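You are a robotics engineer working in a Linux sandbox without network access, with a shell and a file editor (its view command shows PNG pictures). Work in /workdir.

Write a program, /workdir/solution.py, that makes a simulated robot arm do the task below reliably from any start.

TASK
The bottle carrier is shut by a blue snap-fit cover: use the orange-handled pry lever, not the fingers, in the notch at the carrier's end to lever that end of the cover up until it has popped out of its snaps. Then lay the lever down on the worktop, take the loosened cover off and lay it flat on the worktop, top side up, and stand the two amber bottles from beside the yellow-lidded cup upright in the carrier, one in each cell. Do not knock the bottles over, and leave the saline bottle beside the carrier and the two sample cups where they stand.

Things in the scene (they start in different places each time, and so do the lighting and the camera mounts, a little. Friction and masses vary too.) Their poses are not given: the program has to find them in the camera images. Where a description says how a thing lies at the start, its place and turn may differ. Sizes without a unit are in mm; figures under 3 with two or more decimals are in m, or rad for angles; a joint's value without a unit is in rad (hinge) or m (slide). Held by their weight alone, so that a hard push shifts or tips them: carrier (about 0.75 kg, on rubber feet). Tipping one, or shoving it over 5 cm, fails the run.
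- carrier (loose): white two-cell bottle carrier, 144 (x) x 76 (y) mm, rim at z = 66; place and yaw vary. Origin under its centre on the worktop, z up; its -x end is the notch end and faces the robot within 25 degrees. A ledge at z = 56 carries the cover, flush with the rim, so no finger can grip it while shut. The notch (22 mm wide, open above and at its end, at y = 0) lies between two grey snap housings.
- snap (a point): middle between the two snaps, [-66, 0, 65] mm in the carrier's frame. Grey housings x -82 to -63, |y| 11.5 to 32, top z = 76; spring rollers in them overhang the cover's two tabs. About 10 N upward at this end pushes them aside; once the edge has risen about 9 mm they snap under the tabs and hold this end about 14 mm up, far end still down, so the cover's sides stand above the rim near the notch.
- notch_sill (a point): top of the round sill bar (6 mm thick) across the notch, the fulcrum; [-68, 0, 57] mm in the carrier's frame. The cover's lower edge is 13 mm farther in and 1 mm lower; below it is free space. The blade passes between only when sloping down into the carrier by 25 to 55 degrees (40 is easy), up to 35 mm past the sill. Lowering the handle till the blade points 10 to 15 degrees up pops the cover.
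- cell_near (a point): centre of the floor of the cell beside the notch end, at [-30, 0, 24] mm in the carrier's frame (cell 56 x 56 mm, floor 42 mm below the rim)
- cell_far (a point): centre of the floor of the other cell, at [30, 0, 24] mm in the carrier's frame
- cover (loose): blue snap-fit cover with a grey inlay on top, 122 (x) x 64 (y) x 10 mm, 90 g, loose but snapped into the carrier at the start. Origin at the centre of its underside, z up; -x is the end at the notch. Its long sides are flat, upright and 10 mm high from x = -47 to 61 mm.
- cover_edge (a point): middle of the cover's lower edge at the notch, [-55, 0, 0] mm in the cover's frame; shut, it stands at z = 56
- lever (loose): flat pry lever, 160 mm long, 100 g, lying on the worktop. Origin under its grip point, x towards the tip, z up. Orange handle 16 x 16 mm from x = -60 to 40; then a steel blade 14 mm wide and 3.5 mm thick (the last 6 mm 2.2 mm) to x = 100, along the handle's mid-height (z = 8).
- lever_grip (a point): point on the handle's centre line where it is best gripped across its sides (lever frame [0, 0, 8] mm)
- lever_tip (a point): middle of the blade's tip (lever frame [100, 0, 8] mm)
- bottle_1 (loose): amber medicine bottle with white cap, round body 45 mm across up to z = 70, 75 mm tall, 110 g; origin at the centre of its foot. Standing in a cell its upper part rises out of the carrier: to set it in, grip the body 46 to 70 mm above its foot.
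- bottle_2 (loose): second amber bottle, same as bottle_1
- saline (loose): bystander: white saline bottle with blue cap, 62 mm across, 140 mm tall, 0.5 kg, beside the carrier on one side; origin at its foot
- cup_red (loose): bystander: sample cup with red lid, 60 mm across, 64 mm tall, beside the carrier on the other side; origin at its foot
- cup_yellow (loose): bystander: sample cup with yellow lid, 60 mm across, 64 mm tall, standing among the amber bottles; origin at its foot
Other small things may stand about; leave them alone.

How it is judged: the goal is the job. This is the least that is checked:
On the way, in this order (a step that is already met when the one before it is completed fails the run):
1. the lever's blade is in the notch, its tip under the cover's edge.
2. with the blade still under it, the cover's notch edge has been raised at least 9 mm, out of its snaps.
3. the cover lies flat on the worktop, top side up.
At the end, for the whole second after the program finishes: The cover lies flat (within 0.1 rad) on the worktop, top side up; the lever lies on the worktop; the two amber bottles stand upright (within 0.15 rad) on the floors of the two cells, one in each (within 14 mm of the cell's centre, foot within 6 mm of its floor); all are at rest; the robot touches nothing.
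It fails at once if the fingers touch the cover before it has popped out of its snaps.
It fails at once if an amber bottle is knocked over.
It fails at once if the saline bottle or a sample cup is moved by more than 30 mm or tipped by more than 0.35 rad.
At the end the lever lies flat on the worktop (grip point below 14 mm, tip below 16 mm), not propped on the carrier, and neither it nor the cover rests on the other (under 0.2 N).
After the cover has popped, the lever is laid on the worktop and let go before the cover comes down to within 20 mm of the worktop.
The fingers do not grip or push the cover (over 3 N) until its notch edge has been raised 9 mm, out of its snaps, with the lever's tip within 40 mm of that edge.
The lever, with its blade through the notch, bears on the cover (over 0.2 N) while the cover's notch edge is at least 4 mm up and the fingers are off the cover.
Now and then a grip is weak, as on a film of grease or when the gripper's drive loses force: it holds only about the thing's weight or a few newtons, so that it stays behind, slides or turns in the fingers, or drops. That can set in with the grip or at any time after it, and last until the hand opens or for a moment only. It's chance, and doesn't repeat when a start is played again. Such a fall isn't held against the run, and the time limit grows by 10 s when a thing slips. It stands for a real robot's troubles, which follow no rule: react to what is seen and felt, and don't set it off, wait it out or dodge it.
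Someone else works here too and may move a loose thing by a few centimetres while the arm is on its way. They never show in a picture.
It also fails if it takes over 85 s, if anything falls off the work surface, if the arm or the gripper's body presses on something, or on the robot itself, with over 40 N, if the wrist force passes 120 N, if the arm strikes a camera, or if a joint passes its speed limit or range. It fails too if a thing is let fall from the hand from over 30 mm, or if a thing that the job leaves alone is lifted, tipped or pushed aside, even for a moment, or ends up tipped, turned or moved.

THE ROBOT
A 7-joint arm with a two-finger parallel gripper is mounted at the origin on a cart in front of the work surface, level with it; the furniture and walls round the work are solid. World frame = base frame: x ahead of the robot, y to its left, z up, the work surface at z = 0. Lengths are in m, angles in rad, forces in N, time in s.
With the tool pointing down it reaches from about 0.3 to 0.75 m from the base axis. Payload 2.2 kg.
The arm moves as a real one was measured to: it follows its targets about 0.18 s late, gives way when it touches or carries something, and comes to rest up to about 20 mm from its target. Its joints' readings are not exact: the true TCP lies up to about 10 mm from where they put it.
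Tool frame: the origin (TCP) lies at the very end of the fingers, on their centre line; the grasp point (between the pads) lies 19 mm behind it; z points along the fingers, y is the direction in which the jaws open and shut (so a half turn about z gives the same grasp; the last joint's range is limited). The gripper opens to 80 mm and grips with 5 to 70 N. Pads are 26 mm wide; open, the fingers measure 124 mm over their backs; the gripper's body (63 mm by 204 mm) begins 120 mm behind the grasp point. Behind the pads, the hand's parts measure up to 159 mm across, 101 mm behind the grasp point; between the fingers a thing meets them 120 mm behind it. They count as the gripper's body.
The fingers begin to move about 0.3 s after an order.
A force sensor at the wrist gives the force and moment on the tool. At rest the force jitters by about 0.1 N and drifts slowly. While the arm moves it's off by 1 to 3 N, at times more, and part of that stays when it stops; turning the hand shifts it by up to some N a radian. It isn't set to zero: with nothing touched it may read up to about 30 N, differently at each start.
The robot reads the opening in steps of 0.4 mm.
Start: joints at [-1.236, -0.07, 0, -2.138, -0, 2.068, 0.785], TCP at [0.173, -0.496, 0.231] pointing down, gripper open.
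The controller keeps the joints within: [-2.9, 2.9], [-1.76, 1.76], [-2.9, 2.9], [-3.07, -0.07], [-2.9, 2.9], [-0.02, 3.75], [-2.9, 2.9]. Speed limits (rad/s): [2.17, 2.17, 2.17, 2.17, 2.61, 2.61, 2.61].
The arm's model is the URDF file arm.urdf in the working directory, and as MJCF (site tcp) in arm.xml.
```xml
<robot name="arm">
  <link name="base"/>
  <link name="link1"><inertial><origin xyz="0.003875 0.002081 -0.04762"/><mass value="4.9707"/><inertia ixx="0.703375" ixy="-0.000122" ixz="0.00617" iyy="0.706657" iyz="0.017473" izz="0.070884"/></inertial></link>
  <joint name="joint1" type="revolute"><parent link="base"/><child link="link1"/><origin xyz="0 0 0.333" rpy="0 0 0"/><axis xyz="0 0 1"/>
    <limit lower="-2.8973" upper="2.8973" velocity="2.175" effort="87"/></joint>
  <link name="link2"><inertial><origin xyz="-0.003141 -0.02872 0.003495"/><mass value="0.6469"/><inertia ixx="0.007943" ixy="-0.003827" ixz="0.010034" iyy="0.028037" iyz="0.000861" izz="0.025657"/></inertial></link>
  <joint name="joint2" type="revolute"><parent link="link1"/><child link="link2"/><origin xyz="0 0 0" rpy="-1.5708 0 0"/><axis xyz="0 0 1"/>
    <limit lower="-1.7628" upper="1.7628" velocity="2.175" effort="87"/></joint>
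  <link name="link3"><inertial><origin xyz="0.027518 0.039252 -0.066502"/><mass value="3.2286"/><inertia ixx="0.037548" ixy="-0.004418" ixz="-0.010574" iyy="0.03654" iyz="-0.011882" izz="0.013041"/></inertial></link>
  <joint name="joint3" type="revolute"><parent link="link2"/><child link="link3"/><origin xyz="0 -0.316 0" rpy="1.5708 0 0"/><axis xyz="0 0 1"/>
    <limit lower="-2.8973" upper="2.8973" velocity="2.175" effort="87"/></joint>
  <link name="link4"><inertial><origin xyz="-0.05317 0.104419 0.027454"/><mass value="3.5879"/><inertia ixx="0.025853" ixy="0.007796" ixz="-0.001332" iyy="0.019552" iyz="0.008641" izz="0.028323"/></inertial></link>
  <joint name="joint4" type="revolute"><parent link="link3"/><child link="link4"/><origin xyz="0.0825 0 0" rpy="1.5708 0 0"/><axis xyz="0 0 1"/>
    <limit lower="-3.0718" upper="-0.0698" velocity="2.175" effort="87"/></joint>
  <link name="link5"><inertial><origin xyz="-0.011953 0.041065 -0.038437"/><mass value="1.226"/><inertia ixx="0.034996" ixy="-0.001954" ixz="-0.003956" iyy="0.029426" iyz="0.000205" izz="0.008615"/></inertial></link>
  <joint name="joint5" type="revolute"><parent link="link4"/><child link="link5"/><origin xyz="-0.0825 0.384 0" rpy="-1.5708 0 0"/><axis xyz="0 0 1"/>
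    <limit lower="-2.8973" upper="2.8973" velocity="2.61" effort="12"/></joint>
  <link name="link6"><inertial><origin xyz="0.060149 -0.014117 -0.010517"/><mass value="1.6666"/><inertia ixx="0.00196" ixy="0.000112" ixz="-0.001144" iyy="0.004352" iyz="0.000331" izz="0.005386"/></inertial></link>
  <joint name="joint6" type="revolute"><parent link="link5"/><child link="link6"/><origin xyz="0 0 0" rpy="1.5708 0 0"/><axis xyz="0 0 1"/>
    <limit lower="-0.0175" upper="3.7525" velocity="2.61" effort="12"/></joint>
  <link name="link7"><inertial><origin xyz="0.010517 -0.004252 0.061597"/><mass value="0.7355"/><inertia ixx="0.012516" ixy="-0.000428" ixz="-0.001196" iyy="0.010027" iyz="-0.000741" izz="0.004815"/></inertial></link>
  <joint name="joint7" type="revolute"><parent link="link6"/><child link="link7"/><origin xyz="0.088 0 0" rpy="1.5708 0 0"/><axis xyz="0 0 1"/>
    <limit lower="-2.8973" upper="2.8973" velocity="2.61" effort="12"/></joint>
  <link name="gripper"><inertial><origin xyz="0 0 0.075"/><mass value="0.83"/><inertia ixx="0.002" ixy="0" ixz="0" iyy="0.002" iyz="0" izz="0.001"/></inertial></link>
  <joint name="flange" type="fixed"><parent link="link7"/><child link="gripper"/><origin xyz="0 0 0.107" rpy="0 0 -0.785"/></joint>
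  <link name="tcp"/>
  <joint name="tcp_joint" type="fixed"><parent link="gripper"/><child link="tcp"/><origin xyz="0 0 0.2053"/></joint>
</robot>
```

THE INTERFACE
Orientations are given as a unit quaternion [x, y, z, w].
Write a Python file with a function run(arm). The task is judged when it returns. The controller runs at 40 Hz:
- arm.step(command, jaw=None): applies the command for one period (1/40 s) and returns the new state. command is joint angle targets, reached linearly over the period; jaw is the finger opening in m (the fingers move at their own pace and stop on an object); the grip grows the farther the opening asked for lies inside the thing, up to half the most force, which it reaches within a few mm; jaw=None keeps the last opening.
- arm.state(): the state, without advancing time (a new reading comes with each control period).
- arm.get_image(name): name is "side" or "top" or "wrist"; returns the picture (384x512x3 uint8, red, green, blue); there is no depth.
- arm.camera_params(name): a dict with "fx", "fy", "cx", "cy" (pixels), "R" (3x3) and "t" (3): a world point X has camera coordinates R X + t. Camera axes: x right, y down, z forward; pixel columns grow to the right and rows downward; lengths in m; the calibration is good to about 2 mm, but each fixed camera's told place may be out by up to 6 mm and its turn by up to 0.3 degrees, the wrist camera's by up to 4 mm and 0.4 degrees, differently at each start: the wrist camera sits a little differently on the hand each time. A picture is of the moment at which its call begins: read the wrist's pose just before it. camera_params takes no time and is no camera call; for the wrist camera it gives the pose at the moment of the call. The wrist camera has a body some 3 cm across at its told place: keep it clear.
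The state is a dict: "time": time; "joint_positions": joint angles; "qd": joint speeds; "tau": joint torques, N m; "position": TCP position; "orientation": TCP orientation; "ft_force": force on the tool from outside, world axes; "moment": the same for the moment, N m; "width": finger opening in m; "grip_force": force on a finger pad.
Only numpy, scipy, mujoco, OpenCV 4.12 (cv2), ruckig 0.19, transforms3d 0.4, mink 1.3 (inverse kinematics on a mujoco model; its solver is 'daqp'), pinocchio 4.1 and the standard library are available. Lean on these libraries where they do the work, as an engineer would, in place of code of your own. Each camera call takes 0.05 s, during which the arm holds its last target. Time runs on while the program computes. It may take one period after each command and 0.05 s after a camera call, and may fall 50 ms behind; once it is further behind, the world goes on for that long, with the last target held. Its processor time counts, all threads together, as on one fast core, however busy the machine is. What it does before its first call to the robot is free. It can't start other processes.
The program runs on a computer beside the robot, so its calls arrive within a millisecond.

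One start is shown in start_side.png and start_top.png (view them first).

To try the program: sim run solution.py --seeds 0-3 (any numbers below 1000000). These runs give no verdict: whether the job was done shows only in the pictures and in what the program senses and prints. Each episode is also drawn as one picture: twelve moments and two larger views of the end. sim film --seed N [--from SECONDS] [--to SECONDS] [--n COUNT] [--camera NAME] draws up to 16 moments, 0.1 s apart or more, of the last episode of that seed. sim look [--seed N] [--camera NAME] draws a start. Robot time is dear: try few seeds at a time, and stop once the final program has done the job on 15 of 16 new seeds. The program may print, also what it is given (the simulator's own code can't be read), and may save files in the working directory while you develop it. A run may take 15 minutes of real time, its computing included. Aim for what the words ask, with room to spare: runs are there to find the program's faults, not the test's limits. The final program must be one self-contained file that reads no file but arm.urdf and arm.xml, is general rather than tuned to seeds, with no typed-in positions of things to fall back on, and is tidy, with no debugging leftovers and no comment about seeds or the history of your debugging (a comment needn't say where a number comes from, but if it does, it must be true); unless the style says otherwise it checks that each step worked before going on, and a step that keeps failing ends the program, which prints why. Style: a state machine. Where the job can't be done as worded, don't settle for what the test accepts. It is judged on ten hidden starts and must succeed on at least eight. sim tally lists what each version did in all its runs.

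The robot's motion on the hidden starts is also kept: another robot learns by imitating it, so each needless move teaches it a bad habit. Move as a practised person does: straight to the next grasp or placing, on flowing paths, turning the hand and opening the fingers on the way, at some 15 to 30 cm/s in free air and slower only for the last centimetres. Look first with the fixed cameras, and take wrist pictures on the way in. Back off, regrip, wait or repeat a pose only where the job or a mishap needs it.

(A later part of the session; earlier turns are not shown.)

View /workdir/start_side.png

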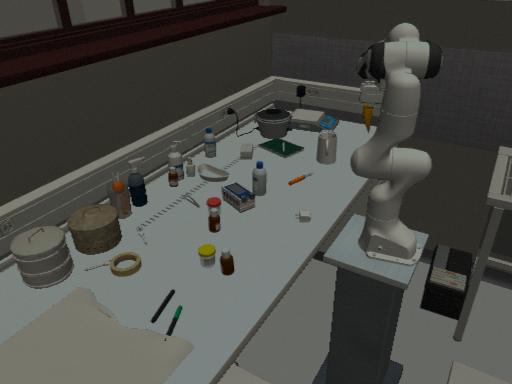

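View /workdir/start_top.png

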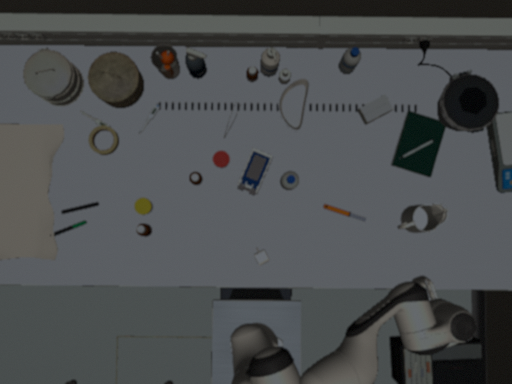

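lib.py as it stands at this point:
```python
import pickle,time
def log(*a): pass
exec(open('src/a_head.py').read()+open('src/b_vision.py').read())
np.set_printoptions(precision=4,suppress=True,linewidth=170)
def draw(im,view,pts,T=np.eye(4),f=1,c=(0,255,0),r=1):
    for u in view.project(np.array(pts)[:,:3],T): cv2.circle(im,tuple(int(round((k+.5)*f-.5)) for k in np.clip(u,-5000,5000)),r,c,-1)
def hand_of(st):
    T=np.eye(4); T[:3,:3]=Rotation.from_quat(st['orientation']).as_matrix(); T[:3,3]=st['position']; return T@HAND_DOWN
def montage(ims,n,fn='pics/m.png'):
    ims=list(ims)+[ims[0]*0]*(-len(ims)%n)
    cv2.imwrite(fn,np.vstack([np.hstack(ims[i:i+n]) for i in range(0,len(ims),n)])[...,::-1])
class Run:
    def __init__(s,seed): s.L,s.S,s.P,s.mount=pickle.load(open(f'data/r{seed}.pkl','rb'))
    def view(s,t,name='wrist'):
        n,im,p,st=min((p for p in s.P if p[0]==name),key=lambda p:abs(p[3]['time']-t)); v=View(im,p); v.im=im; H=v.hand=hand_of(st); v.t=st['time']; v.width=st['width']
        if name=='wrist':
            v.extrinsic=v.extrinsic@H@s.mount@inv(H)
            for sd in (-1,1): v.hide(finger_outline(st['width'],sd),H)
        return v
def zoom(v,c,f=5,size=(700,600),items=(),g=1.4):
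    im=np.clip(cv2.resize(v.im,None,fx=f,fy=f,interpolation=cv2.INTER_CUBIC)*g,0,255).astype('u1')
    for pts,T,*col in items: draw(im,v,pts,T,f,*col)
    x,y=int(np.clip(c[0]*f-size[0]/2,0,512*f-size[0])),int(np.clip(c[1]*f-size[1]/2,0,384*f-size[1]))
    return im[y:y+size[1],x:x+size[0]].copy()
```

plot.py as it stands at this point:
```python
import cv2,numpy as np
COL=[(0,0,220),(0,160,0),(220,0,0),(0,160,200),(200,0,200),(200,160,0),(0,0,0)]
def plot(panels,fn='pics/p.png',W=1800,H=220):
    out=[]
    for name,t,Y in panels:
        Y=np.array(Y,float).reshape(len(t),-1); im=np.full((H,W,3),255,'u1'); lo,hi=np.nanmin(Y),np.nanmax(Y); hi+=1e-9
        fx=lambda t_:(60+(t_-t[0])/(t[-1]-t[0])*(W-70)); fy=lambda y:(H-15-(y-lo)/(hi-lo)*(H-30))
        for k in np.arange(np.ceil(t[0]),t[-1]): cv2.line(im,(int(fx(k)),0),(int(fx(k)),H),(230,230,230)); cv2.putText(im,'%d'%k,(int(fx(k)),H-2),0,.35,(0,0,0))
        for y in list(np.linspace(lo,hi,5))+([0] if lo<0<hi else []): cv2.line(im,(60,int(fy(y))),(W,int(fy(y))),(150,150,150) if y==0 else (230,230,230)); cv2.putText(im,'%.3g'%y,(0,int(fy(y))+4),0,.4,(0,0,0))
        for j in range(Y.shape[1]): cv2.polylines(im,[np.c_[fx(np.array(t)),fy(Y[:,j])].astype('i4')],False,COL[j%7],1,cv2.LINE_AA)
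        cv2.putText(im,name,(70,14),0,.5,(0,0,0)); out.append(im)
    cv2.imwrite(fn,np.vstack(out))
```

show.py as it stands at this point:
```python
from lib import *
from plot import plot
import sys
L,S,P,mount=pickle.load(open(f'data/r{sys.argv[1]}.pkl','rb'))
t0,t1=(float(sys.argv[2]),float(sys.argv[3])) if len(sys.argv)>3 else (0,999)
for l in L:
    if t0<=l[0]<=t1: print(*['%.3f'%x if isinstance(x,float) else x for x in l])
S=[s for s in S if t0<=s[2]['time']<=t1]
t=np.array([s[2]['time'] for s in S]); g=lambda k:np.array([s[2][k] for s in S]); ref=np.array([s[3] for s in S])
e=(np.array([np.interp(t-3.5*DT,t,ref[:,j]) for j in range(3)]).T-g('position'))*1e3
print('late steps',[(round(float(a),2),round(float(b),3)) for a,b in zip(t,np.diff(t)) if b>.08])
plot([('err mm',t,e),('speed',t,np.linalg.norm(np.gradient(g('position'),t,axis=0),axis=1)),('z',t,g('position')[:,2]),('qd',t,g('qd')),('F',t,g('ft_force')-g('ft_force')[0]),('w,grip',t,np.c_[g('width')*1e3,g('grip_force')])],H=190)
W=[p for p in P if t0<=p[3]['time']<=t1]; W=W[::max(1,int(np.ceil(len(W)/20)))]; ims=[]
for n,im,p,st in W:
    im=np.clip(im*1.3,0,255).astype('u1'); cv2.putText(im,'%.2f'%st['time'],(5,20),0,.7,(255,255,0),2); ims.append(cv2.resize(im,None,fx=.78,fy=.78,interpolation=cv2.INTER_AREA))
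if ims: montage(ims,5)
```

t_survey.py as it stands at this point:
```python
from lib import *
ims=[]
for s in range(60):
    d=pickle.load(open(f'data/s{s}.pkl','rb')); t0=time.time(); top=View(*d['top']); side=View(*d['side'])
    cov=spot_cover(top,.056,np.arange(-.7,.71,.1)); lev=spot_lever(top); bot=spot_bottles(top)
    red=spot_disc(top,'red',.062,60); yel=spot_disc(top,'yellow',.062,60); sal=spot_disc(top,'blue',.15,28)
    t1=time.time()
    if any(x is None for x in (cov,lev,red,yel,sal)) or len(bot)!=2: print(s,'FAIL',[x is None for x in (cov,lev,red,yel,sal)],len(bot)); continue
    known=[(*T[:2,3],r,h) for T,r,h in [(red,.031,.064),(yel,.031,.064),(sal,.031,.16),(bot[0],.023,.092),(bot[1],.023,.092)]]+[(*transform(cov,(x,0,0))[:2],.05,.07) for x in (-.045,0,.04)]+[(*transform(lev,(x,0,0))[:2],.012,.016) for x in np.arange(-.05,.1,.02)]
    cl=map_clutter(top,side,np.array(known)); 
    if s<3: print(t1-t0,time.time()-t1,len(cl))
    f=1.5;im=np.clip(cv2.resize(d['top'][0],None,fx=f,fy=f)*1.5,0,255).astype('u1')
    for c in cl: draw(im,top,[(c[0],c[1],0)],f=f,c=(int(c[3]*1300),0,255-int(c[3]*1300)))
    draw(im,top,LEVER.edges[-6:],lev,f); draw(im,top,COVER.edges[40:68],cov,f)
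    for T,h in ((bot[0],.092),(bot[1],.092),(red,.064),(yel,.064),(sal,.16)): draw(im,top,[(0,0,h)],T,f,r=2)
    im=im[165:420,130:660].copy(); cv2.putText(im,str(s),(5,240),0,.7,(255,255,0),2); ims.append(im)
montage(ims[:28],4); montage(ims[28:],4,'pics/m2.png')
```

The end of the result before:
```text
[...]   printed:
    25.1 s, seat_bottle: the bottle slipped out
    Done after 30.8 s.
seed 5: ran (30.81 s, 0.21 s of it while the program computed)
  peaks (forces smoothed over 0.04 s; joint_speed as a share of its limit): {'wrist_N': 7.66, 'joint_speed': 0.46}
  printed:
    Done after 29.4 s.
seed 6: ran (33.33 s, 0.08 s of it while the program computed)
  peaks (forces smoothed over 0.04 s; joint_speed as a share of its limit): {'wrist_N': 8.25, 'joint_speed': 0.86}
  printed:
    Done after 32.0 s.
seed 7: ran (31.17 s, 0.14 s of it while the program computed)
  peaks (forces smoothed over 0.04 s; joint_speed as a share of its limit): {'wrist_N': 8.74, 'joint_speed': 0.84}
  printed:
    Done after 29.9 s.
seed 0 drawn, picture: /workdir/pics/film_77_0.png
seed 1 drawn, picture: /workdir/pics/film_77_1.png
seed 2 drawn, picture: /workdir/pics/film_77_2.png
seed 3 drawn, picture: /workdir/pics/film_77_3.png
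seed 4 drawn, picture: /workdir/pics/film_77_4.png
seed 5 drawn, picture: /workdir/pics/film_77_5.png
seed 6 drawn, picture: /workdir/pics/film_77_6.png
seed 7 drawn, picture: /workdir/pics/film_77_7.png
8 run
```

```bash
cd /workdir; cat > grips.py <<'E'
from lib import *
from plot import plot
import sys
P=[]
for s in sys.argv[1:]:
    r=Run(s); t=np.array([x[2]['time'] for x in r.S]); P.append((s,t,np.array([[x[2]['width']*1e3,x[2]['grip_force'],x[2]['position'][2]*300] for x in r.S])))
plot(P,H=140,fn='pics/g.png')
E
python grips.py 0 1 2 3 4 5 6 7; python show.py 4 22 31
```

View /workdir/pics/g.png

View /workdir/pics/m.png

View /workdir/pics/film_77_4.png

```text
22.242 bottle 0.031 0.000 [ 0.4854  0.3021 -0.0009  0.     -0.      0.    ]
22.492 bottle 0.093 0.000 [ 0.5117  0.3266 -0.0009  0.     -0.      0.    ]
22.742 bottle 0.094 0.000 [ 0.4901  0.3808 -0.0009  0.     -0.      0.    ]
22.992 bottle 0.140 0.000 [ 0.5029  0.3441 -0.0009  0.     -0.      0.    ]
23.242 bottle 0.068 0.062 [ 0.4805  0.3937 -0.0009  0.     -0.      0.    ]
23.492 bottle 0.312 1.000 [ 0.468   0.3459 -0.0007  0.     -0.      0.    ]
23.742 bottle 0.987 1.000 [ 0.4684  0.3469 -0.0009  0.     -0.      0.    ]
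23.992 bottle 1.000 1.000 [ 0.4685  0.347  -0.0006  0.     -0.      0.    ]
24.242 bottle 1.000 1.000 [ 0.468   0.3473 -0.0004  0.     -0.      0.    ]
25.042 grip arrived 0.038 26.575 [ 0.0002 -0.0002 -0.0522  0.3374 -0.001  -0.0005]
25.042 state seat_bottle
25.092 state find_again
25.692 bottle 0.985 0.976 [ 0.4666  0.348  -0.0013  0.     -0.      0.    ]
25.692 state take_bottle
25.692 choice -0.338 0.028
26.392 grip arrived 0.038 33.309 [ 0.0001  0.0001 -0.0513  0.3349  0.0005 -0.0008]
26.392 state seat_bottle
27.967 locate dark 0.634 1.000 [ 0.6013 -0.0431  0.0007 -0.334  -0.      0.    ]
28.217 locate dark 0.764 1.000 [ 0.6005 -0.044   0.0007 -0.3346 -0.      0.    ]
28.467 locate dark 0.324 1.000 [ 0.5994 -0.045   0.0014 -0.334  -0.      0.    ]
28.717 locate dark 0.344 1.000 [ 0.5992 -0.0446  0.0014 -0.3312 -0.      0.    ]
28.967 locate dark 0.395 0.983 [ 0.5992 -0.0432  0.     -0.3303 -0.      0.    ]
29.217 locate dark 0.471 1.000 [ 0.599  -0.0426 -0.0007 -0.3287 -0.      0.    ]
29.467 locate dark 0.464 0.982 [ 0.5988 -0.0424 -0.001  -0.3293 -0.      0.    ]
29.467 landed stopped -0.000 [-0.7213  1.579   3.0775]
29.992 in cell 0.863
29.992 state finish
late steps []
```

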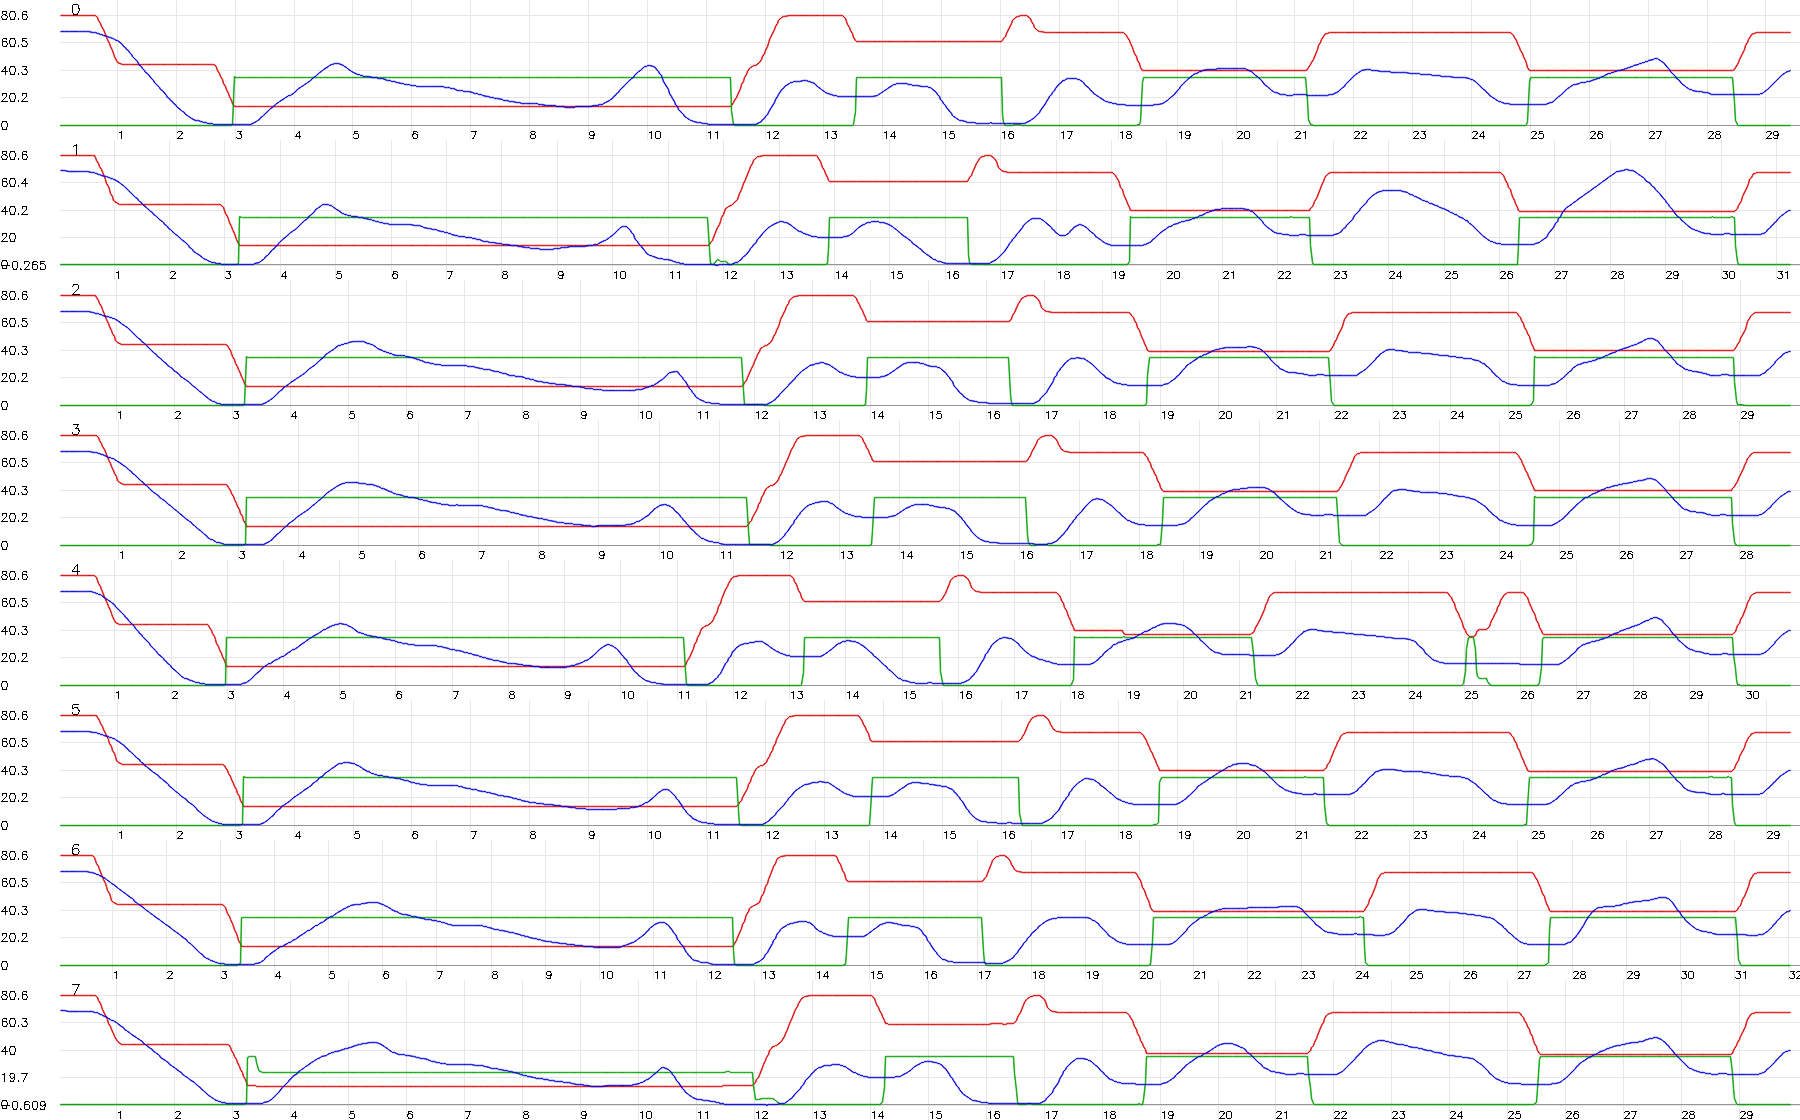

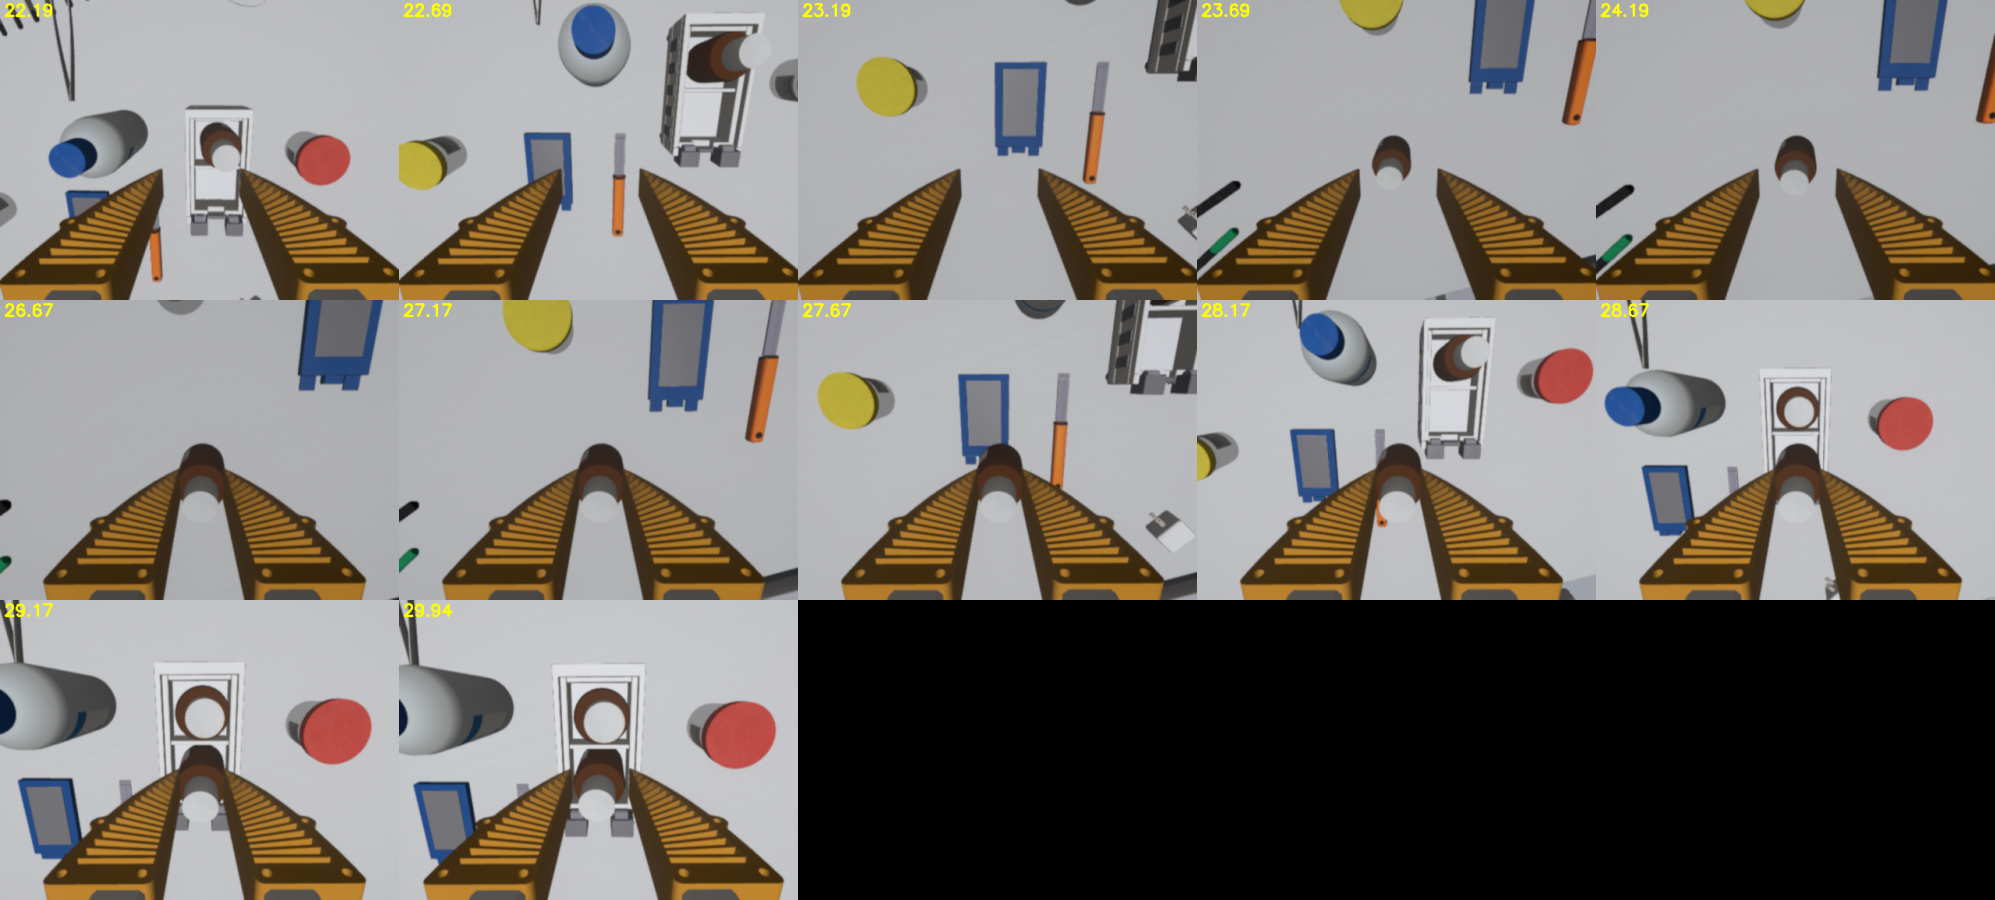

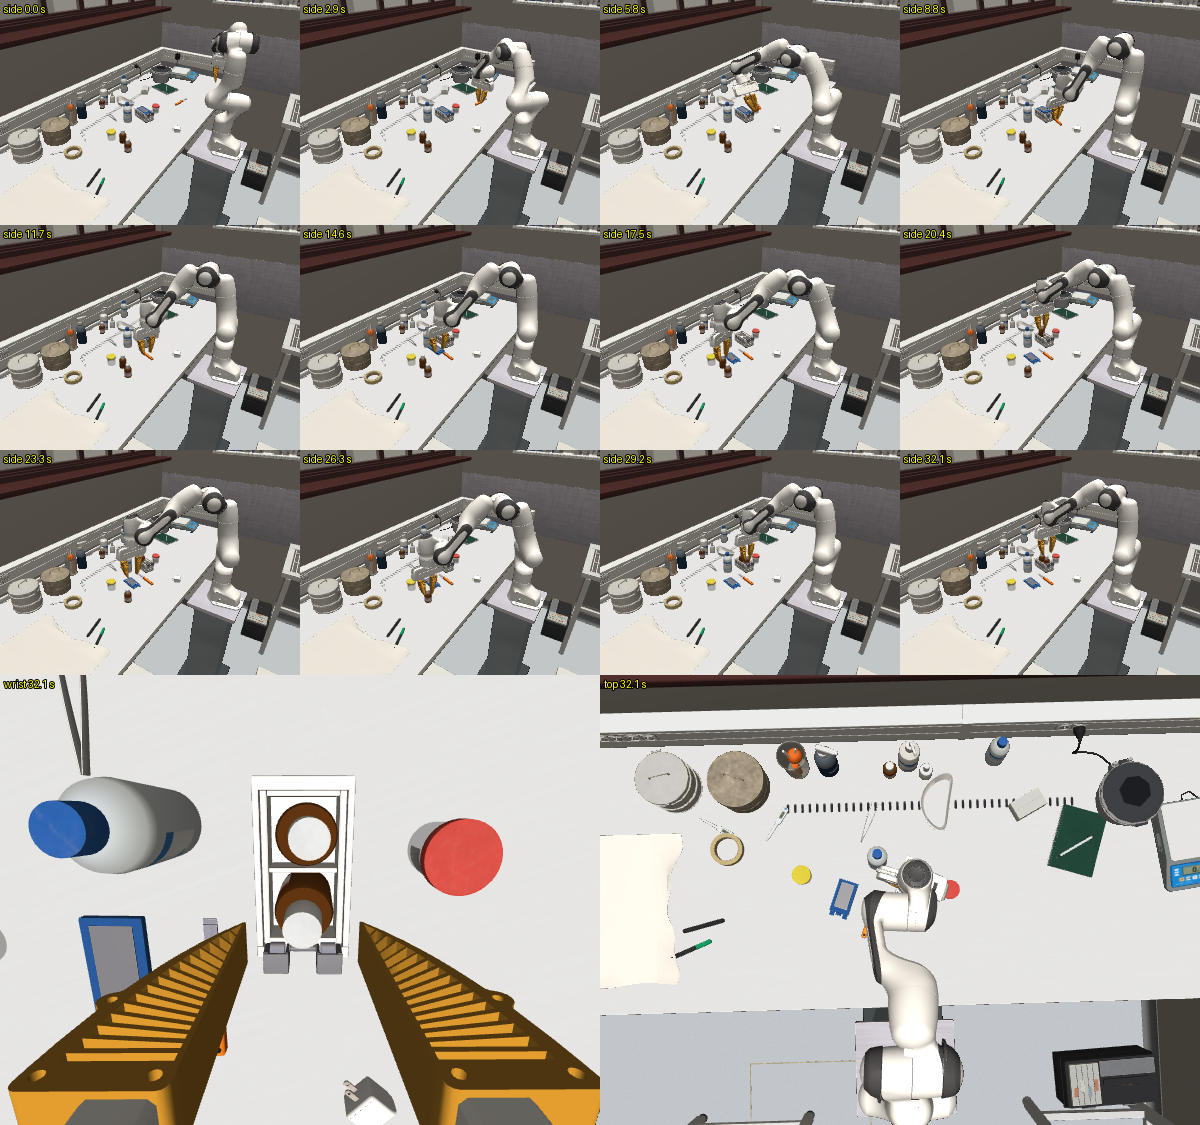

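```bash
cd /workdir; python show.py 1 15.5 20 ; cat > paths.py <<'E'
from lib import *
import sys
ims=[]
for s in sys.argv[1:]:
    r=Run(s); v=r.view(0,'top'); f=2.2; im=np.clip(cv2.resize(v.im,None,fx=f,fy=f)*1.5,0,255).astype('u1')
    p=np.array([x[2]['position'] for x in r.S]); t=np.array([x[2]['time'] for x in r.S]); u=(v.project(p*(1,1,0))*f).astype(int)
    side=np.full((170,660,3),255,'u1'); sp=np.linalg.norm(np.gradient(p,t,axis=0),axis=1)
    for i in range(len(p)-1):
        c=tuple(int(k) for k in cv2.applyColorMap(np.uint8([[255*t[i]/t[-1]]]),cv2.COLORMAP_JET)[0,0]); cv2.line(im,tuple(u[i]),tuple(u[i+1]),c,1,cv2.LINE_AA)
        cv2.line(side,(u[i,0]-260,int(165-p[i,2]*620)),(u[i+1,0]-260,int(165-p[i+1,2]*620)),c,1,cv2.LINE_AA)
    im=im[290:610,260:920].copy(); cv2.putText(im,s,(5,25),0,.8,(255,255,0),2); ims.append(np.vstack([im,side]))
    print(s,'len %.2f'%np.linalg.norm(np.diff(p,axis=0),axis=1).sum(),'vmax %.2f'%sp.max(),'still %.1f'%(np.diff(t)[sp[1:]<.01].sum()),'late',[(round(float(a),1),round(float(b),2)) for a,b in zip(t,np.diff(t)) if b>.08])
montage(ims,3,'pics/m2.png')
E
python paths.py 0 1 2 3 4 5 6 7
```

View /workdir/pics/m2.png

```text
15.742 held 1.000 [ 0.0213 -0.     -0.0069 -0.0011  0.1406 -0.0034]
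15.992 held 1.000 [ 0.0213 -0.     -0.0069 -0.0011  0.1406 -0.0034]
16.092 landed stopped -0.001 [-0.9029 -1.0569  2.9985]
16.542 locate blue 0.864 1.000 [ 0.4444  0.1721 -0.002   0.3554  0.0051 -0.0029]
16.542 state take_bottle
16.542 choice 0.359 0.025
16.867 bottle 0.438 0.938 [ 0.5165  0.2717 -0.0004  0.     -0.      0.    ]
17.117 bottle 0.883 0.974 [ 0.5171  0.271  -0.0013  0.     -0.      0.    ]
17.367 bottle 0.944 1.000 [ 0.519   0.2681 -0.0017  0.     -0.      0.    ]
17.367 choice 0.359 0.028
17.617 bottle 0.949 1.000 [ 0.5206  0.2656 -0.0025  0.     -0.      0.    ]
17.867 bottle 1.000 1.000 [ 0.5205  0.2646 -0.003   0.     -0.      0.    ]
18.117 bottle 1.000 1.000 [ 0.52    0.2655 -0.0028  0.     -0.      0.    ]
18.367 bottle 0.999 1.000 [ 0.5201  0.2649 -0.0032  0.     -0.      0.    ]
18.617 bottle 0.989 1.000 [ 0.5201  0.2649 -0.0033  0.     -0.      0.    ]
19.342 grip arrived 0.040 35.551 [-0.      0.0003 -0.0505 -0.3569 -0.0001  0.002 ]
19.342 state seat_bottle
late steps []
0 len 3.68 vmax 0.31 still 5.2 late [(0.2, 0.16)]
1 len 3.85 vmax 0.30 still 5.2 late [(0.2, 0.17)]
2 len 3.58 vmax 0.31 still 5.4 late [(0.2, 0.16), (9.5, 0.12)]
3 len 3.53 vmax 0.30 still 5.0 late [(0.2, 0.16)]
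4 len 3.66 vmax 0.31 still 6.3 late [(0.2, 0.17), (8.6, 0.12)]
5 len 3.58 vmax 0.31 still 5.2 late [(0.2, 0.17)]
6 len 4.16 vmax 0.31 still 4.8 late [(0.2, 0.16)]
7 len 3.59 vmax 0.32 still 5.3 late [(0.2, 0.17), (9.4, 0.12)]
```

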